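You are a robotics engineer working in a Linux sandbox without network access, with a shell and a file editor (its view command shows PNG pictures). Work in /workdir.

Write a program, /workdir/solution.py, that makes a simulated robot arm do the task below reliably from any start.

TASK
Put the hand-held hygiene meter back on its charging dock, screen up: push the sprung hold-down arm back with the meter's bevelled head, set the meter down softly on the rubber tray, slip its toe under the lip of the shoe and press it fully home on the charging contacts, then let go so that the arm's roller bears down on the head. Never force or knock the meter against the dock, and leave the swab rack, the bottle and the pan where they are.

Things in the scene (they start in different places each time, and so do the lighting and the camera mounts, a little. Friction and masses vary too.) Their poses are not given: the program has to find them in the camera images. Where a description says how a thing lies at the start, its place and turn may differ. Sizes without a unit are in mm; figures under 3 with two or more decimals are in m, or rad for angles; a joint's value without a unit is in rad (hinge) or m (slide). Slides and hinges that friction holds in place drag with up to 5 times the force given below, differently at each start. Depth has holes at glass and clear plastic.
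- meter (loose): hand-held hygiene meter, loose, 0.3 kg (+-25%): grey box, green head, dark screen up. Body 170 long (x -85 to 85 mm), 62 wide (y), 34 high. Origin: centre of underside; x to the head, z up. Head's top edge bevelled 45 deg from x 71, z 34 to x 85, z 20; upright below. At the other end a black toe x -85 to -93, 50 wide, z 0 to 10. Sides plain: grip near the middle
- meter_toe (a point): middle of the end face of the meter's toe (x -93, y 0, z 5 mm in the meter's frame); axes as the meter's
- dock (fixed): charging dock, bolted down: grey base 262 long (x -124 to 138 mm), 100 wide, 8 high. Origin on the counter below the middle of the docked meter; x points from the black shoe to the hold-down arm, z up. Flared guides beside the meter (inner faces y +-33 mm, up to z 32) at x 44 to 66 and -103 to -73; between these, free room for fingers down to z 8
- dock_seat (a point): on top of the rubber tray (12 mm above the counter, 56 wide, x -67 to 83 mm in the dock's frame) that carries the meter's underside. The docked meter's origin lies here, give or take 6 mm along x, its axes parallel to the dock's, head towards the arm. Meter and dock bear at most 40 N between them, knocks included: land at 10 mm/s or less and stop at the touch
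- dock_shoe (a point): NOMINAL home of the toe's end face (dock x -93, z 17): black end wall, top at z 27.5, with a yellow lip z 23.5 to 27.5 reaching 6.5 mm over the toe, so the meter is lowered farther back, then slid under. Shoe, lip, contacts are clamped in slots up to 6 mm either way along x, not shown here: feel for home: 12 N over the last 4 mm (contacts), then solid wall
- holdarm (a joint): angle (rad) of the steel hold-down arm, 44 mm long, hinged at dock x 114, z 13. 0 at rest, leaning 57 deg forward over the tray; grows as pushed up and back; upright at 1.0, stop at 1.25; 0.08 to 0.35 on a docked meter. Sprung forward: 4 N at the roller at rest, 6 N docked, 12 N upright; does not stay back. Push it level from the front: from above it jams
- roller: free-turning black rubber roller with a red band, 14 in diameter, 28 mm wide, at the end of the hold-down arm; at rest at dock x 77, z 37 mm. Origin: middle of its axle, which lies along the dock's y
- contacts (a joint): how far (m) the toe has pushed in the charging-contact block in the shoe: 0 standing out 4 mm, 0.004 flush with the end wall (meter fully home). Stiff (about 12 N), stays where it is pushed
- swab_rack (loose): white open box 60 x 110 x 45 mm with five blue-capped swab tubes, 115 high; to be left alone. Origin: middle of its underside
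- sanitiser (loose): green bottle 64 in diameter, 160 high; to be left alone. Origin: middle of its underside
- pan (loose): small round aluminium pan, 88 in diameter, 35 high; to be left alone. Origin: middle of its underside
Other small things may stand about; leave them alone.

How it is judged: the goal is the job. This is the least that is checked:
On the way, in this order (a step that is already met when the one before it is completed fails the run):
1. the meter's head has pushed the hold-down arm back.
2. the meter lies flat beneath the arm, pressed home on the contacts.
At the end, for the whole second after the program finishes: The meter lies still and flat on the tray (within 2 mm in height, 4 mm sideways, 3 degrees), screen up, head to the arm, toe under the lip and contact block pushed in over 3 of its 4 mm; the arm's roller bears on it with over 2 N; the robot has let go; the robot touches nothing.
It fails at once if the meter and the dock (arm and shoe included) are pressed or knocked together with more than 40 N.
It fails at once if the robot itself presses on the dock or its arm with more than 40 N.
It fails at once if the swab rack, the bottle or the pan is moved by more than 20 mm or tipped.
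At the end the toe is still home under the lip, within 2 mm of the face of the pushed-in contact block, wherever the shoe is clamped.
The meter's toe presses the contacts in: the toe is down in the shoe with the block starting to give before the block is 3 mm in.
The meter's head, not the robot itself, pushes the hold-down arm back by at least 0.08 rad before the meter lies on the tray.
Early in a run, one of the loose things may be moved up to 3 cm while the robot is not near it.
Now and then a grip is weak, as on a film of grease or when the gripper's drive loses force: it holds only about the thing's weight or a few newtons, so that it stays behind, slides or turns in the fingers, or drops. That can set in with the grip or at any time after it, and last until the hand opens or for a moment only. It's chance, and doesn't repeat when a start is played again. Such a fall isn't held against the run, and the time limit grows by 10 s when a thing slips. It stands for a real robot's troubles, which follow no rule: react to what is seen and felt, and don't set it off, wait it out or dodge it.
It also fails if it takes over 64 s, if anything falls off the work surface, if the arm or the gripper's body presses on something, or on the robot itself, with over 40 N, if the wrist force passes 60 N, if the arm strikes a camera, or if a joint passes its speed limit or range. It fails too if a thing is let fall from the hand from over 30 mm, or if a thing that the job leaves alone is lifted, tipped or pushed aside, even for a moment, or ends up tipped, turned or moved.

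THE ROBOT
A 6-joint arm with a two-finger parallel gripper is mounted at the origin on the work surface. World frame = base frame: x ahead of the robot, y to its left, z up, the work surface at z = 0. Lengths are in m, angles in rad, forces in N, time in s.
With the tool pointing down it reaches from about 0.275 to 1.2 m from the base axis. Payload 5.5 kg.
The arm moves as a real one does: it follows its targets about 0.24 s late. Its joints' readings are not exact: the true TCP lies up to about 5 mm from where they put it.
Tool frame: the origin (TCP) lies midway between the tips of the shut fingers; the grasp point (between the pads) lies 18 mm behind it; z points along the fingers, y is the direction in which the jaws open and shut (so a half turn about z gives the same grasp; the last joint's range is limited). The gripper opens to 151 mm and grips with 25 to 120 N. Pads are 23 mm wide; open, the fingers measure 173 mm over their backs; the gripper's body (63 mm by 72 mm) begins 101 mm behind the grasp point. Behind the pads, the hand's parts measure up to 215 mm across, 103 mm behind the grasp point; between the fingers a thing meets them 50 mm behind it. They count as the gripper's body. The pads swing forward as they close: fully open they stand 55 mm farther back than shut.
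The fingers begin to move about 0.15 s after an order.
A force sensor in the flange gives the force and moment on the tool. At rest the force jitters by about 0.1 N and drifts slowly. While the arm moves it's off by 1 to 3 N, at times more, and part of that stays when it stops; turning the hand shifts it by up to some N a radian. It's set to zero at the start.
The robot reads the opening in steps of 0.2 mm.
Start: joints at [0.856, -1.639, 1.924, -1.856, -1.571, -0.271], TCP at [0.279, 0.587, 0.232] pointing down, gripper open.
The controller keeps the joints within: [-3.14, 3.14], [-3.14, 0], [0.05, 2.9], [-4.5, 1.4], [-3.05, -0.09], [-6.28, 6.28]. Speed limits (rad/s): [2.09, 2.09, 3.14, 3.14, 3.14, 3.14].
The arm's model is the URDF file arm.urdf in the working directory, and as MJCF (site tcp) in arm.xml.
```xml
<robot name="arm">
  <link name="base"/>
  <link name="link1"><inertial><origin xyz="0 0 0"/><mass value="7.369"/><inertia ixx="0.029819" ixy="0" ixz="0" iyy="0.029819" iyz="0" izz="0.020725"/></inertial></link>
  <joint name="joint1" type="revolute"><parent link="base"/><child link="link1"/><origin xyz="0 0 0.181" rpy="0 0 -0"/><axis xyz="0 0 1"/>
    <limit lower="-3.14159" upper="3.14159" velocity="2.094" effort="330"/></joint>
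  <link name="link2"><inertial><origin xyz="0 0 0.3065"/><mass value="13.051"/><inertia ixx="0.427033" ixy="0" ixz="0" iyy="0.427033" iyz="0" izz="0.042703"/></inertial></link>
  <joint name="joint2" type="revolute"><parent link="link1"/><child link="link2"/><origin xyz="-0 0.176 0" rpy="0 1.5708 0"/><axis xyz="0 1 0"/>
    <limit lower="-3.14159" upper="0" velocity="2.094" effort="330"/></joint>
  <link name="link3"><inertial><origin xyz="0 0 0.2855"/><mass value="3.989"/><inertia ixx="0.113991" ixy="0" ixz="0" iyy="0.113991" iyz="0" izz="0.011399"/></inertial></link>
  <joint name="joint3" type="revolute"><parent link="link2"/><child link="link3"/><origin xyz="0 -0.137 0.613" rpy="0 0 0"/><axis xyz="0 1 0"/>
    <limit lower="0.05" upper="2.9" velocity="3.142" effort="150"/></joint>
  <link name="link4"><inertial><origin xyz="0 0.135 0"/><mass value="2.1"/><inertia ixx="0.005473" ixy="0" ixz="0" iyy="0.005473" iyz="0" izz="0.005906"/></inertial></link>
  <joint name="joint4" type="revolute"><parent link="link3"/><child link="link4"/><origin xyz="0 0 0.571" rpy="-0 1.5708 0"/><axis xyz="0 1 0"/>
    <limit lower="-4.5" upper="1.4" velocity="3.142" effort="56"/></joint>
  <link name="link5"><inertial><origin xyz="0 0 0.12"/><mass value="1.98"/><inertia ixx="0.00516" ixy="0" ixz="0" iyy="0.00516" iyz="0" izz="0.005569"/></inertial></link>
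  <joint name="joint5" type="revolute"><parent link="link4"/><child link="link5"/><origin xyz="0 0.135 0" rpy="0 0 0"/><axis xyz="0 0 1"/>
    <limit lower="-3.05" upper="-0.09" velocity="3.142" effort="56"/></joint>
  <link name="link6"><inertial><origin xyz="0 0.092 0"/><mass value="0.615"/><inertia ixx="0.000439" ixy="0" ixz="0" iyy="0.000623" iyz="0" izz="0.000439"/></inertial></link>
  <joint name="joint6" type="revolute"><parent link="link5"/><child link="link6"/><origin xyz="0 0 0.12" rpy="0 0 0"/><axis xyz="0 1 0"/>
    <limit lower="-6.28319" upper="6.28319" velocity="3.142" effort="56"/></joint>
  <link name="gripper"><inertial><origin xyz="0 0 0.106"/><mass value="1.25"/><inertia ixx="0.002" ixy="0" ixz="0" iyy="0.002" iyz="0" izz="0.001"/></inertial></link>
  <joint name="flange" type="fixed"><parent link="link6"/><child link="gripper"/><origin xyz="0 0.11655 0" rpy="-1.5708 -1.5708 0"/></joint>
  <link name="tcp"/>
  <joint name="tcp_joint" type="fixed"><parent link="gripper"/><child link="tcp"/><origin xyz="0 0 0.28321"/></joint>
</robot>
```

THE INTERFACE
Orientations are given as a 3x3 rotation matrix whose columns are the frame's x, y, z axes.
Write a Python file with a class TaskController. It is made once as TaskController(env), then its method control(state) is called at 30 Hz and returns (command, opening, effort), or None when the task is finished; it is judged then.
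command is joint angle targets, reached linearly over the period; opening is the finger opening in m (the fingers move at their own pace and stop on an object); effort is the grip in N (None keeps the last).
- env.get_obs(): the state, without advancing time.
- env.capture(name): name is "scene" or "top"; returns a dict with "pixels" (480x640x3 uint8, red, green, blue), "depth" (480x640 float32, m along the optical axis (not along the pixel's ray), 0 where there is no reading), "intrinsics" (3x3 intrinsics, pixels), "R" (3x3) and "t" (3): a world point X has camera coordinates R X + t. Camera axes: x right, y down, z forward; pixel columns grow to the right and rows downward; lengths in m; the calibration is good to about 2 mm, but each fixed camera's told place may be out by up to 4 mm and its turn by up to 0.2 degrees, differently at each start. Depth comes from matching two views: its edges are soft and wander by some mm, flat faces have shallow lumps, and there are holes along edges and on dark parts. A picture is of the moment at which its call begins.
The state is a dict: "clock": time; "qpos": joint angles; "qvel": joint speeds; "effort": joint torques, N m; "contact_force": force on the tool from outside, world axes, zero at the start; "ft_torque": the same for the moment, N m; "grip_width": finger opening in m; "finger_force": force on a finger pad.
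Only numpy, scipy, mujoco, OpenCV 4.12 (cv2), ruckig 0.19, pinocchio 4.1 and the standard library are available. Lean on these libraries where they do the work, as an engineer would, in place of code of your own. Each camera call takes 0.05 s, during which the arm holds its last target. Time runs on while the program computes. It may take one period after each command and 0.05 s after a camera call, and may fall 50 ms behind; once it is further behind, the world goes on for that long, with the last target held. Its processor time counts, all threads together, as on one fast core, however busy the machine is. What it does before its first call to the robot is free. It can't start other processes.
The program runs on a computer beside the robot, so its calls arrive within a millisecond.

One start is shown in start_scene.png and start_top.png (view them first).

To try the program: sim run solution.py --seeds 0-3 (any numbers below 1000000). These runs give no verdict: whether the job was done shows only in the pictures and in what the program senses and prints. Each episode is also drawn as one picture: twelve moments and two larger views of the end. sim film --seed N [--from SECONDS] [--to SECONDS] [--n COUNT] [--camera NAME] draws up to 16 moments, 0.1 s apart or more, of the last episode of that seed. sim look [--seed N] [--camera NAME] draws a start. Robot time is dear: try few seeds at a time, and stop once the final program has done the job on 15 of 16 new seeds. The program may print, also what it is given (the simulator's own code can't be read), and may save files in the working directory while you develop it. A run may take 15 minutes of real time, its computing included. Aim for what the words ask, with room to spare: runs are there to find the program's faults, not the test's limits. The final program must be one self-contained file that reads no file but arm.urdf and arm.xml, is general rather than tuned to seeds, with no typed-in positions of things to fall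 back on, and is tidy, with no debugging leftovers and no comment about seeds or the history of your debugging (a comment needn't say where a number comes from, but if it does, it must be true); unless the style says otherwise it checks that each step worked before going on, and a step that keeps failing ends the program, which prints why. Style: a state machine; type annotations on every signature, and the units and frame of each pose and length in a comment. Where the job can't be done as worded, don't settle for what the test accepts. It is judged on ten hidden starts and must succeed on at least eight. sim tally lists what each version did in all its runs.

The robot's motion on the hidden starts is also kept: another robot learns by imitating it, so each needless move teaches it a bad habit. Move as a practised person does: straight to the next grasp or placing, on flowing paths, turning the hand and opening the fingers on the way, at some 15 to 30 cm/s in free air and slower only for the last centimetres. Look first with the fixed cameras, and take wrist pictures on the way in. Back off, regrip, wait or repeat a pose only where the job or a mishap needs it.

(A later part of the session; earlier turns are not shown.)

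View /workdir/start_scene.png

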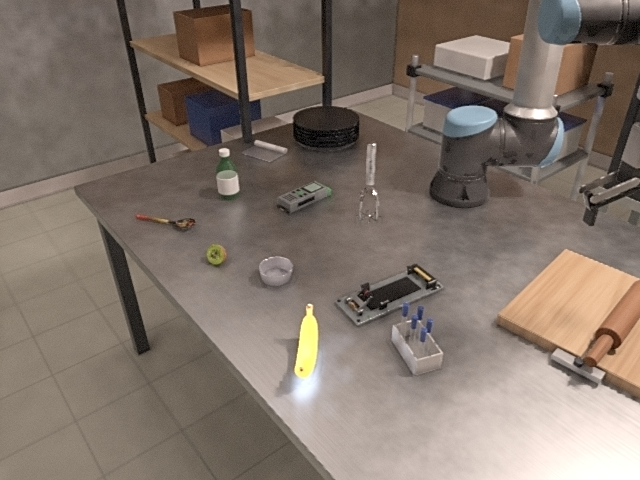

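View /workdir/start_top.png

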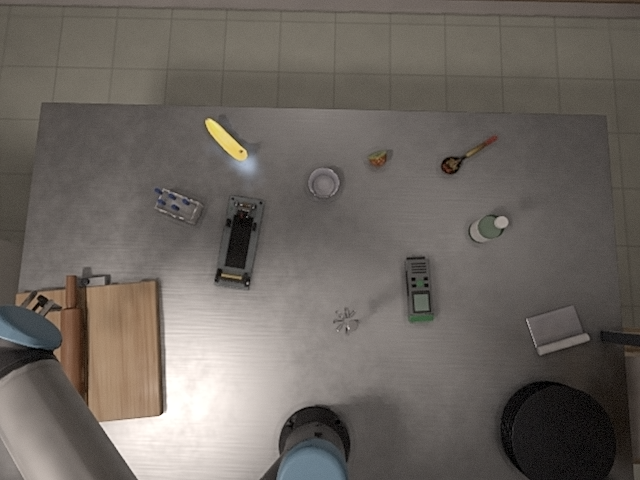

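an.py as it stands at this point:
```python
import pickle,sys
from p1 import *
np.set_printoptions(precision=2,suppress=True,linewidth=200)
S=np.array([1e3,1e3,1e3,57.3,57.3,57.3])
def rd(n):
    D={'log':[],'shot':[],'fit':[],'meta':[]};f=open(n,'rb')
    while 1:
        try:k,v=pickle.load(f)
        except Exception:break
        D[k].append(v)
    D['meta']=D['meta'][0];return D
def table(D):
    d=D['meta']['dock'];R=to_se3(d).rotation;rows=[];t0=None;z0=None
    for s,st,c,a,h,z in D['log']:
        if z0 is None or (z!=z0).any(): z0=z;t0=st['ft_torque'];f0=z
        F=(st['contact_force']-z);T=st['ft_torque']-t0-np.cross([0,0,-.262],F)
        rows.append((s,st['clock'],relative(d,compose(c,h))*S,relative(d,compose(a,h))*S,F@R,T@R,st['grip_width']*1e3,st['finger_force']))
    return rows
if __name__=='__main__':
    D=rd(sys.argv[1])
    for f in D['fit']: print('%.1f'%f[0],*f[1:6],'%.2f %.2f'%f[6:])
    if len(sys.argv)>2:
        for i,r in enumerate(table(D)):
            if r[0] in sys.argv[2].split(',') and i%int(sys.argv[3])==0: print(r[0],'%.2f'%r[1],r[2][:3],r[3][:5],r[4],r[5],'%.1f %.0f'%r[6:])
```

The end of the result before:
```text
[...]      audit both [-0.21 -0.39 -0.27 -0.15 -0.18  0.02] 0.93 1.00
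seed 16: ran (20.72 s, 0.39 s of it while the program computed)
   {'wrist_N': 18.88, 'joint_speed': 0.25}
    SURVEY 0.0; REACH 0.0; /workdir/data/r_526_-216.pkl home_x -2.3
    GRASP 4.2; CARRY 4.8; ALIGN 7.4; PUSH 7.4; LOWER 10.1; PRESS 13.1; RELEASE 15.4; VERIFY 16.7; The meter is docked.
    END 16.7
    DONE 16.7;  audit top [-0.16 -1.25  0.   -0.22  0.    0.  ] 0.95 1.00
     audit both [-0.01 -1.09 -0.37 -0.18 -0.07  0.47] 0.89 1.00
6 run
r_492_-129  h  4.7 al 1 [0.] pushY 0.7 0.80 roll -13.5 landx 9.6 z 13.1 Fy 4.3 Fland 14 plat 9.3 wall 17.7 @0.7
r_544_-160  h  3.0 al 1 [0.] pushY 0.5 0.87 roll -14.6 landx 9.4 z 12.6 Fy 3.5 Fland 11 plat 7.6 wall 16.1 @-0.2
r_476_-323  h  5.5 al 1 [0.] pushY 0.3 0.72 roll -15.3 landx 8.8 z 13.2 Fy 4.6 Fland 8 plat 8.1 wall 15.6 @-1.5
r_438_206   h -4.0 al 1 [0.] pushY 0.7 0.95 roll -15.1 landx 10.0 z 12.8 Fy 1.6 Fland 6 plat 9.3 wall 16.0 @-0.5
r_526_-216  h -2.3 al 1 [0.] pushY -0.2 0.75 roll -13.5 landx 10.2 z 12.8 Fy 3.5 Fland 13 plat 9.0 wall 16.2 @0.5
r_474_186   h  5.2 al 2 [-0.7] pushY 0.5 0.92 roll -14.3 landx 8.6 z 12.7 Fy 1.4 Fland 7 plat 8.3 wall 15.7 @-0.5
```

```bash
cd /workdir; for f in data/r_*; do cp $f old/d_$(basename $f); done; python3 an.py data/r_438_206.pkl | tail -16; python3 an.py data/r_492_-129.pkl PRESS,RELEASE 3 | tail -36; ls -t pics | head -6
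```

```text
8.4 ALIGN 1 (0, 1) [-31.07   2.31  59.76   0.55   0.03  -0.01] [-30.06  -1.37  59.76   0.55   0.03  -0.01] 0.10 0.96
8.4 ALIGN 1 (0, 1) [-31.04  -1.69  59.76   0.55   0.03  -0.01] [-30.69  -2.69  59.76   0.55   0.03  -0.01] 0.94 0.83
8.4 ALIGN 1 (0, 1) [-30.69  -2.69  59.76   0.55   0.03  -0.01] [-30.86  -2.67  59.76   0.55   0.03  -0.01] 0.95 0.77
8.4 ALIGN 1 (0, 1, 4) [-30.86  -2.67  59.76   0.55   0.03  -0.01] [-31.19  -2.59  59.76   0.55   0.7   -0.01] 0.96 0.78
11.2 PUSH 1 (0, 1) [ 3.69 -0.3  32.03  0.02 -0.02 -0.03] [ 4.21  0.66 32.03  0.02 -0.02 -0.03] 0.30 0.95
11.2 PUSH 1 (0, 1) [ 4.21  0.66 32.03  0.02 -0.02 -0.03] [ 4.46  0.91 32.03  0.02 -0.02 -0.03] 0.26 0.94
18.0 VERIFY 1 (0, 1) [-4.02  8.   12.   -0.    0.    0.  ] [-3.51  1.27 12.   -0.    0.    0.  ] 0.38 0.78
18.0 VERIFY 1 (0, 1) [-8.11 12.   18.79 -0.    6.    0.  ] [-4.58  8.82 18.79 -0.    6.    0.  ] 0.14 0.82
18.0 VERIFY 1 (0, 1) [-4.58  0.   19.68 -0.    5.18  0.  ] [-4.15  8.37 19.68 -0.    5.18  0.  ] 0.12 0.81
18.5 RELOCATE 1 (0, 1) [-4.02  8.   12.   -0.    0.    0.  ] [-3.69  0.99 12.   -0.    0.    0.  ] 0.41 0.77
18.5 RELOCATE 1 (0, 1) [-8.11 16.   18.79 -0.    6.    0.  ] [-3.52 11.19 18.79 -0.    6.    0.  ] 0.19 0.80
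18.5 RELOCATE 1 (0, 1) [-3.52 -0.   19.63 -0.    5.15  0.  ] [-3.45  9.13 19.63 -0.    5.15  0.  ] 0.18 0.79
20.7 RELOCATE 1 (0, 1, 3) [-5.31  1.86  0.   -2.58  0.    0.  ] [-4.06  2.61  0.   -0.18  0.    0.  ] 0.95 0.86
20.7 RELOCATE 1 (0, 1, 3) [-4.56 -0.41  0.    5.42 -0.    0.  ] [-4.06  2.6   0.   -0.17  0.    0.  ] 0.95 0.86
20.7 RELOCATE 1 (0, 1, 3) [ 63.24   0.1    0.   173.43  -0.     0.  ] [ 62.51   0.57   0.   177.04  -0.     0.  ] 0.61 0.02
20.7 RELOCATE 2 (0, 1, 2, 3, 4, 5) [-4.1   0.84 11.58 -0.18  0.29  0.7 ] [-3.93  0.48 11.26 -0.07  0.15  0.18] 0.69 0.81
16.7 VERIFY 1 (0, 1, 4) [ 4.4   0.42 12.    0.   -0.    0.  ] [ 4.42  0.45 12.    0.   -0.04  0.  ] 0.89 0.58
PRESS 13.19 [15.62 -4.87 14.27] [14.24 -3.77 13.   -0.01  0.01] [-16.25   5.     6.59] [ 0.34  2.49 -0.01] 58.7 110
PRESS 13.29 [14.82 -4.77 14.32] [14.2  -3.81 13.01 -0.01  0.01] [-13.91   4.5    4.4 ] [ 0.23  2.37 -0.01] 58.7 109
PRESS 13.39 [14.02 -4.75 14.32] [14.11 -3.8  13.05 -0.01 -0.03] [-7.36  0.56 -5.78] [-0.1   1.4   0.06] 58.7 108
PRESS 13.49 [13.22 -4.75 14.25] [13.64 -3.78 13.07 -0.01 -0.04] [-6.22  0.   -7.39] [-0.14  1.39 -0.02] 58.7 109
PRESS 13.59 [12.42 -4.75 14.17] [13.1  -3.8  13.16 -0.01 -0.06] [-5.2   0.54 -6.49] [-0.1   1.16  0.02] 58.7 109
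PRESS 13.69 [11.72 -4.75 14.09] [12.5  -3.83 13.23 -0.   -0.07] [-4.37  0.03 -6.  ] [0.19 1.08 0.03] 58.7 109
PRESS 13.79 [11.22 -4.75 14.03] [11.8  -3.84 13.22 -0.   -0.08] [-3.96  1.06 -5.57] [-0.03  1.12  0.04] 58.7 109
PRESS 13.89 [10.72 -4.75 13.96] [11.16 -3.85 13.2  -0.   -0.08] [-4.26  1.09 -5.24] [0.03 0.98 0.05] 58.7 109
PRESS 13.99 [10.22 -4.75 13.91] [10.6  -3.86 13.16 -0.   -0.09] [-3.46  1.15 -4.47] [0.08 1.11 0.08] 58.7 109
PRESS 14.09 [ 9.72 -4.75 13.85] [10.09 -3.88 13.13  0.   -0.09] [-2.71  1.4  -3.92] [0.09 1.23 0.09] 58.7 109
PRESS 14.19 [ 9.22 -4.75 13.81] [ 9.76 -3.9  13.16  0.   -0.11] [-0.37  2.59 -3.69] [0.14 0.68 0.06] 58.7 109
PRESS 14.29 [ 8.72 -4.75 13.76] [ 9.63 -3.92 13.27  0.01 -0.16] [ 3.84  3.17 -3.62] [0.39 0.33 0.03] 58.7 109
PRESS 14.39 [ 8.22 -4.74 13.71] [ 9.51 -3.96 13.39  0.01 -0.2 ] [ 7.52  4.31 -3.48] [ 0.47 -0.15  0.01] 58.7 109
PRESS 14.49 [ 7.72 -4.68 13.67] [ 9.28 -3.98 13.46  0.02 -0.23] [ 8.56  4.57 -3.85] [ 0.55 -0.41 -0.  ] 58.7 109
PRESS 14.59 [ 7.22 -4.62 13.62] [ 8.82 -3.98 13.44  0.02 -0.24] [ 8.86  4.3  -3.73] [ 0.63 -0.37 -0.01] 58.7 109
PRESS 14.69 [ 6.72 -4.57 13.58] [ 8.35 -3.97 13.42  0.02 -0.24] [ 8.98  4.28 -2.69] [ 0.63 -0.4  -0.01] 58.7 109
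PRESS 14.79 [ 6.22 -4.54 13.54] [ 7.87 -3.96 13.41  0.02 -0.24] [ 9.14  4.25 -2.99] [ 0.58 -0.38 -0.01] 58.7 109
PRESS 14.89 [ 5.72 -4.5  13.5 ] [ 7.41 -3.95 13.39  0.02 -0.25] [ 9.38  3.76 -2.46] [ 0.67 -0.36 -0.01] 58.7 109
PRESS 14.99 [ 5.22 -4.48 13.47] [ 6.93 -3.94 13.38  0.02 -0.25] [ 9.37  3.82 -1.93] [ 0.6  -0.43  0.02] 58.7 109
PRESS 15.09 [ 4.72 -4.47 13.44] [ 6.51 -3.95 13.39  0.02 -0.26] [10.02  3.56 -1.55] [ 0.7  -0.45  0.03] 58.7 109
PRESS 15.19 [ 4.22 -4.47 13.41] [ 6.04 -3.95 13.38  0.02 -0.26] [ 9.8   3.6  -1.84] [ 0.7  -0.55  0.03] 58.7 109
PRESS 15.29 [ 3.72 -4.45 13.39] [ 5.57 -3.95 13.37  0.02 -0.26] [11.32  4.01 -1.51] [ 0.63 -0.73  0.06] 58.7 109
PRESS 15.39 [ 3.22 -4.4  13.36] [ 5.43 -3.96 13.49  0.02 -0.31] [15.16  4.75 -1.66] [ 0.84 -1.16  0.05] 58.7 109
RELEASE 15.49 [ 5.77 -4.4  13.36] [ 5.35 -3.98 13.61  0.03 -0.35] [17.17  4.85 -1.53] [ 0.95 -1.45  0.06] 58.7 109
RELEASE 15.59 [ 5.77 -4.4  13.36] [ 5.53 -3.91 13.5   0.03 -0.31] [12.14  4.65  0.15] [ 0.89 -0.73  0.06] 58.7 109
RELEASE 15.69 [ 5.77 -4.4  13.36] [ 5.65 -3.9  13.34  0.02 -0.26] [7.9  3.77 0.32] [ 0.82 -0.32  0.1 ] 58.7 109
RELEASE 15.79 [ 5.77 -4.4  13.36] [ 5.42 -4.18 13.23  0.01 -0.2 ] [ 0.28 -0.86  2.69] [ 0.2   0.12 -0.01] 70.3 0
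RELEASE 15.89 [ 5.77 -4.4  13.72] [ 5.61 -4.39 13.36  0.   -0.2 ] [ 0.05 -0.19  2.62] [ 0.03  0.04 -0.  ] 84.4 0
RELEASE 15.99 [ 5.77 -4.4  18.83] [ 5.69 -4.39 13.43  0.   -0.2 ] [ 0.28 -0.44  1.91] [ 0.1   0.11 -0.01] 84.9 0
RELEASE 16.09 [ 5.77 -4.4  32.6 ] [ 5.65 -4.3  14.54 -0.   -0.19] [0.34 0.02 2.04] [-0.01  0.12 -0.02] 84.9 0
RELEASE 16.19 [ 5.77 -4.4  51.98] [ 5.59 -4.22 19.29 -0.   -0.18] [ 0.73 -0.48  0.43] [ 0.11  0.22 -0.01] 84.9 0
RELEASE 16.29 [ 5.77 -4.4  71.62] [ 5.68 -4.33 29.45 -0.   -0.17] [ 0.38 -0.03  0.21] [-0.01  0.13 -0.01] 84.9 0
RELEASE 16.39 [ 5.77 -4.4  86.51] [ 5.93 -4.61 44.07 -0.   -0.18] [0.28 0.25 1.32] [-0.09  0.11 -0.  ] 84.9 0
RELEASE 16.49 [ 5.77 -4.4  92.74] [ 6.18 -4.9  60.34  0.   -0.2 ] [-1.    0.18  2.24] [-0.08 -0.24  0.01] 84.9 0
RELEASE 16.59 [ 5.77 -4.4  93.36] [ 6.29 -5.03 74.37  0.   -0.22] [0.51 0.72 3.1 ] [-0.21  0.16 -0.01] 84.9 0
film_34_16.png
film_34_15.png
film_34_14.png
film_34_13.png
film_34_12.png
film_34_11.png
```

```bash
cd /workdir; cat > inj.sh <<'E'
# seed state delay opening duration fake
cat > inj_$1.py <<F

_Dbg=TaskController
class TaskController(_Dbg):
    t0=None;over=False
    def control(s,st):
        if s.t0 is None and s.state is State.$2: s.t0=st['clock']+$3
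        on=s.t0 is not None and s.t0<st['clock']<s.t0+$5 and not s.over
        if s.t0 is not None and s.t0<st['clock']<s.t0+$5+.5 and not s.over and $6: st=dict(st,finger_force=107.,grip_width=min(st['grip_width'],.0589))
        r=super().control(st)
        if r is None: return r
        if on and r[1]>.07: s.over=True
        return (r[0],$4,r[2]) if on and not s.over else r
F
cat p1.py p2.py p3.py dbg.py inj_$1.py > dev_$1.py; echo "== $*"; sim run dev_$1.py --seeds $1 | grep -v -e printed: -e 'audit scene' -e '1 run' | sed 's/peaks (forces.*limit)://'
E
rm -f data/r_*; sh inj.sh 20 CARRY 1.4 .07 .3 0; sh inj.sh 21 ALIGN 0 .07 .3 0; sh inj.sh 22 PUSH 0.8 .0619 30 1;  sh inj.sh 23 LOWER 0.3 .0619 30 1; sh inj.sh 24 PRESS 0.3 .0619 30 1
```

```text
== 20 CARRY 1.4 .07 .3 0
seed 20: ran (32.69 s, 1.99 s of it while the program computed)
   {'wrist_N': 18.19, 'joint_speed': 0.55}
    SURVEY 0.0; REACH 0.0; /workdir/data/r_468_-286.pkl home_x 0.3
    GRASP 4.4; CARRY 5.0; 6.7 s, CARRY: the grip has weakened
    SET_ASIDE 6.7; 7.0 s, SET_ASIDE: the meter has left the fingers
    RELOCATE 7.0; REACH 9.9; GRASP 12.7; CARRY 13.3; ALIGN 19.0; PUSH 19.1; LOWER 22.0; PRESS 25.0; RELEASE 27.4; VERIFY 28.6; The meter is docked.
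    END 28.7
    DONE 28.7;  audit top [ 0.39 -0.22  0.   -0.06  0.    0.  ] 0.93 1.00
     audit both [ 0.55 -0.33 -0.13 -0.01 -0.23 -0.12] 0.82 1.00
seed 20 drawn, picture: /workdir/pics/film_35_20.png
== 21 ALIGN 0 .07 .3 0
seed 21: ran (33.0 s, 0.57 s of it while the program computed)
   {'wrist_N': 16.96, 'joint_speed': 0.28}
    SURVEY 0.0; REACH 0.0; /workdir/data/r_584_241.pkl home_x 2.3
    GRASP 5.5; CARRY 6.0; 6.2 s, CARRY: the grip has weakened
    SET_ASIDE 6.2; RELOCATE 9.5; GRASP 10.1; CARRY 10.8; ALIGN 13.6; PUSH 13.7; 14.2 s, PUSH: the meter has left the fingers
    RELOCATE 14.2; REACH 15.0; GRASP 16.4; CARRY 17.5; ALIGN 19.0; PUSH 19.0; LOWER 22.1; PRESS 25.1; RELEASE 27.8; VERIFY 29.0; The meter is docked.
    END 29.1
    DONE 29.1;  audit top [-0.18 -0.94  0.    0.41 -0.    0.  ] 0.94 1.00
     audit both [-0.39 -1.06 -0.07  0.28  0.08 -0.49] 0.95 1.00
seed 21 drawn, picture: /workdir/pics/film_36_21.png
== 22 PUSH 0.8 .0619 30 1
seed 22: ran (41.95 s, 0.82 s of it while the program computed)
   {'wrist_N': 17.26, 'joint_speed': 0.39}
    SURVEY 0.0; REACH 0.0; /workdir/data/r_571_-149.pkl home_x -3.7
    GRASP 4.6; CARRY 5.2; 5.3 s, CARRY: the grip has weakened
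    SET_ASIDE 5.3; RELOCATE 8.5; GRASP 9.1; CARRY 9.8; ALIGN 12.2; PUSH 12.3; 15.1 s, PUSH: the meter has shifted in the fingers
    CARRY 15.1; ALIGN 16.8; 16.8 s, ALIGN: the meter has slipped in the fingers
    SET_ASIDE 16.8; RELOCATE 24.1; REACH 24.7; GRASP 25.4; CARRY 26.0; ALIGN 28.5; PUSH 28.5; LOWER 31.3; PRESS 34.3; RELEASE 36.7; VERIFY 38.0; The meter is docked.
    END 38.0
    DONE 38.0;  audit top [-0.22 -0.4   0.   -0.28  0.    0.  ] 0.95 0.98
     audit both [-0.1  -0.69 -0.38 -0.31  0.02 -0.27] 0.92 0.98
seed 22 drawn, picture: /workdir/pics/film_37_22.png
== 23 LOWER 0.3 .0619 30 1
seed 23: ran (49.51 s, 0.59 s of it while the program computed)
   {'wrist_N': 19.7, 'joint_speed': 0.33}
    SURVEY 0.0; REACH 0.0; /workdir/data/r_512_146.pkl home_x 2.3
    GRASP 5.5; CARRY 6.1; ALIGN 8.8; PUSH 8.8; LOWER 11.8; 19.0 s, LOWER: the meter is held up above the tray
    CARRY 19.0; ALIGN 21.4; 21.4 s, ALIGN: the meter has slipped in the fingers
    SET_ASIDE 21.4; RELOCATE 26.4; REACH 27.0; GRASP 28.0; CARRY 28.6; 28.7 s, CARRY: the grip has weakened
    SET_ASIDE 28.7; RELOCATE 31.8; GRASP 32.5; CARRY 33.1; ALIGN 35.8; PUSH 35.9; LOWER 38.9; PRESS 41.6; RELEASE 44.2; VERIFY 45.5; The meter is docked.
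    END 45.5
    DONE 45.5;  audit top [-0.33 -0.76  0.   -0.45  0.    0.  ] 0.96 0.98
     audit both [-0.37 -0.93 -0.04 -0.45 -0.08 -0.4 ] 0.96 0.99
seed 23 drawn, picture: /workdir/pics/film_38_23.png
== 24 PRESS 0.3 .0619 30 1
seed 24: ran (26.23 s, 1.15 s of it while the program computed)
   {'wrist_N': 27.93, 'joint_speed': 0.47}
    SURVEY 0.0; REACH 0.0; /workdir/data/r_552_-105.pkl home_x -0.6
    GRASP 5.1; CARRY 5.7; ALIGN 7.5; PUSH 7.6; LOWER 10.5; PRESS 13.4; 17.0 s, PRESS: the fingers slide along the meter
    RELOCATE 17.0; REACH 17.6; GRASP 18.5; PRESS 19.6; RELEASE 21.0; VERIFY 22.2; The meter is docked.
    END 22.3
    DONE 22.3;  audit top [-0.13 -1.29  0.    0.   -0.    0.  ] 0.96 1.00
     audit both [-0.2  -1.62 -0.01 -0.02  0.11 -0.47] 0.94 1.00
seed 24 drawn, picture: /workdir/pics/film_39_24.png
```

```bash
cd /workdir; python3 an.py data/r_584_241.pkl CARRY,SET_ASIDE 3 | awk '$1+0==0 && $2<9.6'; python3 an.py data/r_512_146.pkl LOWER 9 | awk '($1+0==0 && $2<20) || ($1>11 && $1<22)';  python3 an.py data/r_468_-286.pkl CARRY 12 | grep ^CARRY
```

View /workdir/pics/film_35_20.png

```text
CARRY 6.08 [ 170.75 -419.13   -0.57] [ 171.7  -419.39    0.   -110.64    0.  ] [ 0.46 -0.29  9.57] [ 0.19  0.23 -0.03] 58.9 106
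SET_ASIDE 6.18 [ 170.75 -419.12    4.5 ] [ 171.34 -419.29   -0.29 -110.64   -0.  ] [-0.13 -0.1   0.73] [ 0.02 -0.12  0.  ] 60.9 34
SET_ASIDE 6.28 [ 170.76 -419.11   15.58] [ 170.52 -419.07    0.19 -110.64   -0.01] [-0.32 -0.75 -4.01] [ 0.26 -0.05  0.02] 61.2 30
SET_ASIDE 6.38 [ 170.76 -419.1    26.05] [ 170.27 -419.      4.23 -110.64   -0.01] [ 0.04 -0.37 -4.38] [0.16 0.01 0.04] 61.2 30
SET_ASIDE 6.48 [ 170.76 -419.09   29.42] [ 170.42 -419.02   11.61 -110.64   -0.01] [ 0.41 -0.53 -3.07] [0.19 0.1  0.02] 61.2 30
SET_ASIDE 6.58 [ 170.77 -419.08   24.19] [ 170.69 -419.07   19.18 -110.64   -0.01] [ 0.21  1.02 -3.23] [-0.22  0.03 -0.01] 61.2 30
SET_ASIDE 6.68 [ 170.77 -419.07   14.94] [ 170.87 -419.1    23.14 -110.64   -0.  ] [-0.27 -0.34 -1.49] [ 0.11 -0.06  0.01] 61.2 30
SET_ASIDE 6.78 [ 170.78 -419.06    8.78] [ 170.88 -419.09   21.89 -110.64   -0.  ] [-0.57 -0.94 -1.81] [ 0.27 -0.15  0.01] 61.2 30
SET_ASIDE 6.88 [ 170.78 -419.05    8.  ] [ 170.69 -419.03   17.3  -110.64   -0.  ] [ 0.48  0.13 -2.54] [-0.01  0.14  0.01] 61.2 30
SET_ASIDE 6.98 [ 170.78 -419.05    8.  ] [ 170.48 -418.97   12.94 -110.64   -0.  ] [ 0.05  0.24 -0.69] [-0.06  0.01  0.  ] 61.2 30
SET_ASIDE 7.08 [ 170.78 -419.05    8.  ] [ 170.43 -418.96   10.33 -110.64   -0.  ] [ 0.54 -1.   -0.12] [0.28 0.15 0.04] 61.2 30
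SET_ASIDE 7.18 [ 170.43 -418.95    8.87] [ 170.43 -418.95    9.02 -110.64   -0.  ] [0.06 0.07 0.42] [-0.03  0.01 -0.01] 61.2 30
SET_ASIDE 7.28 [ 170.43 -418.95    8.52] [ 170.34 -418.93    8.74 -110.64   -0.  ] [0.27 0.66 0.43] [-0.17  0.05 -0.02] 61.2 30
SET_ASIDE 7.38 [ 170.43 -418.95    7.8 ] [ 170.28 -418.91    8.6  -110.64   -0.  ] [0.3 0.2 0.9] [-0.05  0.07 -0.01] 61.2 30
SET_ASIDE 7.48 [ 170.43 -418.95    7.09] [ 170.23 -418.89    8.27 -110.64   -0.  ] [0.61 0.01 0.53] [0.   0.16 0.  ] 61.2 30
SET_ASIDE 7.58 [ 170.43 -418.95    6.74] [ 170.2  -418.88    7.81 -110.64   -0.01] [0.64 0.1  0.71] [-0.03  0.17  0.01] 61.2 30
SET_ASIDE 7.68 [ 170.43 -418.95    6.39] [ 170.17 -418.88    7.28 -110.64   -0.01] [0.41 0.12 0.74] [-0.02  0.09 -0.01] 61.2 30
SET_ASIDE 7.78 [ 170.43 -418.95    6.04] [ 170.17 -418.87    6.83 -110.64   -0.01] [0.31 0.34 1.31] [-0.09  0.09 -0.01] 61.2 30
SET_ASIDE 7.88 [ 170.43 -418.95    5.69] [ 170.16 -418.87    6.42 -110.64   -0.01] [0.3  0.44 0.53] [-0.12  0.07 -0.02] 61.2 30
SET_ASIDE 7.98 [ 170.43 -418.95    4.97] [ 170.16 -418.87    6.04 -110.64   -0.01] [-0.22  0.37  0.31] [-0.09 -0.07 -0.03] 61.2 30
SET_ASIDE 8.08 [ 170.43 -418.95    4.07] [ 170.17 -418.88    5.62 -110.64   -0.01] [0.17 0.23 0.27] [-0.05  0.03 -0.02] 61.2 30
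SET_ASIDE 8.18 [ 170.43 -418.95    3.17] [ 170.17 -418.88    5.01 -110.64   -0.01] [0.15 0.23 0.71] [-0.05  0.01 -0.03] 61.2 30
SET_ASIDE 8.28 [ 170.43 -418.95    2.64] [ 170.17 -418.87    4.26 -110.64   -0.01] [-0.14  0.24  0.3 ] [-0.06 -0.07 -0.02] 61.2 30
SET_ASIDE 8.38 [ 170.43 -418.95    2.29] [ 170.16 -418.87    3.52 -110.64   -0.01] [-0.21 -0.06  0.5 ] [ 0.04 -0.08 -0.02] 61.2 30
SET_ASIDE 8.48 [ 170.43 -418.95    1.94] [ 170.15 -418.87    2.9  -110.64   -0.01] [-0.46 -0.38  0.58] [ 0.11 -0.14 -0.02] 61.2 30
SET_ASIDE 8.58 [ 170.43 -418.95    1.59] [ 170.15 -418.87    2.4  -110.64   -0.01] [-0.59 -0.07  0.59] [ 0.04 -0.18 -0.02] 61.2 30
SET_ASIDE 8.68 [ 170.43 -418.95    1.24] [ 170.15 -418.87    1.98 -110.64   -0.01] [-0.31 -0.45  0.29] [ 0.13 -0.12 -0.01] 61.2 30
SET_ASIDE 8.78 [ 170.43 -418.95    0.89] [ 170.15 -418.87    1.6  -110.64   -0.01] [-0.18 -0.39  0.17] [ 0.12 -0.07  0.  ] 61.2 30
SET_ASIDE 8.88 [ 170.43 -418.95    0.54] [ 170.16 -418.87    1.23 -110.64   -0.01] [-0.13 -0.33  0.51] [ 0.11 -0.06 -0.01] 61.2 30
SET_ASIDE 8.98 [ 170.43 -418.95    0.19] [ 170.16 -418.87    0.88 -110.64   -0.01] [-0.58  0.47  0.53] [-0.11 -0.18 -0.02] 61.2 30
SET_ASIDE 9.08 [ 170.43 -418.95   -0.16] [ 170.16 -418.87    0.52 -110.64   -0.01] [-0.1  -0.02 -0.05] [ 0.01 -0.06 -0.03] 61.2 30
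SET_ASIDE 9.18 [ 170.43 -418.95   -0.51] [ 170.16 -418.87    0.17 -110.64   -0.01] [-0.23  0.57  0.54] [-0.14 -0.1  -0.02] 61.2 30
SET_ASIDE 9.28 [ 170.43 -418.95   -0.86] [ 170.16 -418.87   -0.18 -110.64   -0.01] [0.03 0.25 0.36] [-0.06 -0.02 -0.01] 61.2 30
SET_ASIDE 9.38 [ 170.43 -418.95   -1.21] [ 170.3  -418.91   -0.39 -110.64   -0.  ] [-0.93  0.3   6.16] [ 0.05  0.27 -0.02] 61.2 30
11.8 PUSH 1 (0, 1) [ 9.3  -0.2  31.69  0.01  0.03 -0.02] [ 9.16  0.11 31.69  0.01  0.03 -0.02] 0.96 0.96
11.8 PUSH 1 (0, 1) [ 9.16  0.11 31.69  0.01  0.03 -0.02] [ 9.18  0.24 31.69  0.01  0.03 -0.02] 0.92 0.96
11.8 PUSH 1 (0, 1, 4) [ 9.18  0.24 31.69  0.01  0.03 -0.02] [ 9.17  0.19 31.69  0.01  0.04 -0.02] 0.94 0.96
19.0 LOWER 1 (0, 1) [ 4.92  3.99 20.58  0.02 -0.11 -0.  ] [ 5.25  3.93 20.58  0.02 -0.11 -0.  ] 0.80 0.69
19.0 LOWER 1 (0, 1) [ 5.25  3.93 20.58  0.02 -0.11 -0.  ] [ 5.53  3.88 20.58  0.02 -0.11 -0.  ] 0.78 0.69
19.0 LOWER 1 (0, 1, 4) [ 5.53  3.88 20.58  0.02 -0.11 -0.  ] [-0.8  -0.58 20.58  0.02  5.83 -0.  ] 0.95 0.73
21.4 ALIGN 1 (0, 1) [-44.11  -8.06  57.92   0.     0.02  -0.01] [-46.33  -1.66  57.92   0.     0.02  -0.01] 0.22 0.93
21.4 ALIGN 1 (0, 1) [-40.11  -0.06  57.92   0.     0.02  -0.01] [-42.94  -1.4   57.92   0.     0.02  -0.01] 0.92 0.69
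21.4 ALIGN 1 (0, 1) [-42.94  -1.4   57.92   0.     0.02  -0.01] [-43.22  -1.45  57.92   0.     0.02  -0.01] 0.89 0.60
21.4 ALIGN 1 (0, 1, 4) [-43.22  -1.45  57.92   0.     0.02  -0.01] [-32.05  -3.03  57.92   0.   -16.66  -0.01] 0.95 0.59
LOWER 11.83 [13.8  -3.12 32.4 ] [10.29 -3.33 31.63  0.01  0.03] [-8.28  1.4  -4.53] [-0.    1.4   0.11] 58.7 108
LOWER 12.13 [13.8  -3.12 29.7 ] [11.41 -3.35 30.35  0.01  0.03] [-8.01  1.27 -5.88] [0.09 1.38 0.12] 58.7 108
LOWER 12.43 [13.8  -3.12 27.18] [12.27 -3.17 28.38  0.02 -0.05] [-7.45  0.84  1.09] [0.05 1.03 0.07] 58.9 107
LOWER 12.73 [13.8  -3.12 26.13] [12.34 -3.19 26.41  0.01 -0.05] [-8.58  0.91  2.62] [0.05 1.13 0.05] 58.9 107
LOWER 13.03 [13.8  -3.12 25.08] [12.34 -3.12 25.22  0.02 -0.05] [-9.37  1.47  2.55] [0.16 0.98 0.12] 58.9 107
LOWER 13.33 [13.8  -3.12 24.03] [12.33 -3.11 24.14  0.02 -0.05] [-9.16  1.42  2.75] [0.25 1.   0.13] 58.9 107
LOWER 13.63 [13.8  -3.12 22.98] [12.33 -3.11 23.09  0.02 -0.05] [-8.96  1.1   1.76] [0.33 1.03 0.13] 58.9 107
LOWER 13.93 [13.8  -3.12 21.93] [12.32 -3.11 22.03  0.02 -0.05] [-9.07  0.63  1.99] [0.47 0.95 0.13] 58.9 107
LOWER 14.23 [13.8  -3.12 20.88] [12.32 -3.11 20.98  0.02 -0.05] [-8.73  0.68  1.89] [0.46 1.02 0.14] 58.9 107
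LOWER 14.53 [13.8  -3.12 19.83] [12.33 -3.11 19.94  0.02 -0.05] [-9.61  0.75  5.16] [0.27 1.06 0.09] 58.9 107
LOWER 14.83 [13.8  -3.12 21.3 ] [12.79 -3.11 19.8   0.01 -0.1 ] [-6.35  0.72  2.13] [0.24 0.72 0.09] 58.9 107
LOWER 15.13 [13.8  -3.12 21.3 ] [12.78 -3.18 20.48  0.01 -0.1 ] [-3.43  1.23 -2.12] [0.11 0.47 0.1 ] 58.9 107
LOWER 15.43 [13.8  -3.12 21.3 ] [12.78 -3.13 20.62  0.01  5.07] [-3.45  1.04 -1.77] [0.25 0.54 0.12] 58.9 107
LOWER 15.73 [13.8  -3.12 21.3 ] [12.91 -3.17 20.48  0.01  2.51] [-3.68  0.98 -2.34] [0.26 0.57 0.2 ] 58.9 107
LOWER 16.03 [13.8  -3.12 21.3 ] [12.69 -3.15 20.49  0.02  0.29] [-2.89  1.42 -2.6 ] [0.22 1.01 0.24] 58.9 107
LOWER 16.33 [13.8  -3.12 19.68] [12.79 -3.13 20.39  0.02 -0.06] [-4.46  1.22  1.98] [0.11 1.2  0.19] 58.9 107
LOWER 16.63 [13.8  -3.12 21.03] [13.22 -2.94 19.79  0.02 -0.14] [-6.61  1.18  7.29] [0.32 1.03 0.18] 58.9 107
LOWER 16.93 [13.8  -3.12 21.03] [12.92 -3.12 20.23  0.01 -0.11] [-2.29  1.63 -1.66] [0.2  0.94 0.2 ] 58.9 107
LOWER 17.23 [13.8  -3.12 21.03] [12.89 -3.13 20.36  0.01  5.22] [-2.5   1.43 -2.06] [0.25 0.95 0.2 ] 58.9 107
LOWER 17.53 [13.8  -3.12 21.03] [13.   -3.18 20.21  0.01  3.03] [-2.23  1.25 -1.19] [0.09 1.1  0.21] 58.9 107
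LOWER 17.83 [13.8  -3.12 21.03] [13.22 -3.11 20.53  0.02  0.37] [-2.09  0.94  1.91] [0.12 0.84 0.25] 58.9 107
LOWER 18.13 [13.8  -3.12 20.45] [13.26 -3.11 20.58  0.01 -0.09] [-2.01  0.75  2.  ] [0.17 0.97 0.28] 58.9 107
LOWER 18.43 [13.8  -3.12 20.33] [13.43 -2.97 20.11  0.02 -0.16] [-6.49  0.83  8.97] [0.23 0.75 0.3 ] 58.9 107
LOWER 18.73 [13.8  -3.12 21.33] [13.1  -3.1  20.33  0.01 -0.13] [-2.51  1.07 -0.87] [0.35 1.15 0.29] 58.9 107
CARRY 5.37 [ 31.27 593.29  44.41] [  30.72  593.14    7.59 -117.68   -0.12] [-0.46 -0.74 -4.85] [ 0.18 -0.09 -0.01] 58.9 107
CARRY 5.77 [ 31.27 593.29 124.41] [  31.75  593.41   72.15 -117.68   -0.1 ] [-0.26  0.31 -2.73] [-0.07 -0.03 -0.  ] 58.9 107
CARRY 6.17 [ 31.27 593.29 204.41] [  31.96  593.47  151.33 -117.68   -0.09] [ 0.57  0.34 -3.17] [-0.07  0.19  0.01] 58.9 107
CARRY 13.68 [-21.37 619.9   37.75] [ -21.9   619.71    4.86 -136.75   -0.16] [-0.12 -0.32 -3.85] [ 0.09 -0.    0.01] 58.9 107
CARRY 14.07 [-21.37 619.9  117.75] [ -20.91  620.05   65.74 -136.75   -0.13] [ 0.28 -0.6  -4.35] [0.19 0.09 0.01] 58.9 107
CARRY 14.47 [-21.37 619.9  197.75] [ -20.66  620.13  144.68 -136.75   -0.12] [ 1.32  0.12 -2.34] [-0.03  0.36  0.  ] 58.9 107
CARRY 14.93 [-21.29 610.78 259.17] [ -20.81  619.85  228.73 -136.7    -0.11] [ 0.13 -0.01 -3.57] [0.08 0.07 0.02] 58.9 107
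CARRY 15.32 [-22.31 512.78 259.89] [ -20.97  577.63  257.69 -127.37   -0.1 ] [-1.01  2.52 -2.39] [-0.46 -0.23 -0.01] 58.9 107
CARRY 15.72 [-23.5  400.79 259.89] [ -21.21  473.08  259.87 -104.51   -0.08] [-3.32 -0.19 -4.02] [ 0.07 -0.82 -0.04] 58.9 107
CARRY 16.12 [-24.69 288.97 259.89] [-22.18 361.9  259.75 -80.02  -0.04] [-4.98 -0.92 -4.4 ] [ 0.26 -1.24 -0.07] 58.9 107
CARRY 16.52 [-25.96 177.31 259.89] [-23.29 250.71 259.63 -55.45  -0.02] [-6.19 -4.68 -2.33] [ 1.23 -1.56 -0.1 ] 58.9 107
CARRY 16.93 [-27.35  65.74 259.89] [-24.65 139.48 259.77 -30.88   0.  ] [-6.03 -7.67 -2.25] [ 1.97 -1.51 -0.08] 58.9 107
CARRY 17.32 [-28.25   0.19 250.84] [-26.59  35.28 259.65  -7.79   0.01] [ -5.53 -10.44  -2.38] [ 2.42 -1.41 -0.04] 58.9 107
CARRY 17.73 [-28.18   0.   191.96] [-27.98   2.05 228.69  -0.51   0.01] [-5.38 -9.79 -2.33] [ 2.48 -1.36 -0.03] 58.9 107
CARRY 18.12 [-28.11   0.   132.18] [-27.98  -0.12 170.95  -0.02   0.01] [-5.87 -9.67 -2.21] [ 2.5  -1.49 -0.04] 58.9 107
CARRY 18.52 [-28.04   0.    72.69] [-27.89  -0.24 111.23   0.     0.02] [-4.83 -9.9  -2.27] [ 2.56 -1.23 -0.04] 58.9 107
CARRY 18.93 [-28.   0.  60.] [-28.2    0.24  65.81  -0.     0.04] [-5.09 -9.48 -3.64] [ 2.44 -1.29 -0.04] 58.9 107
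```

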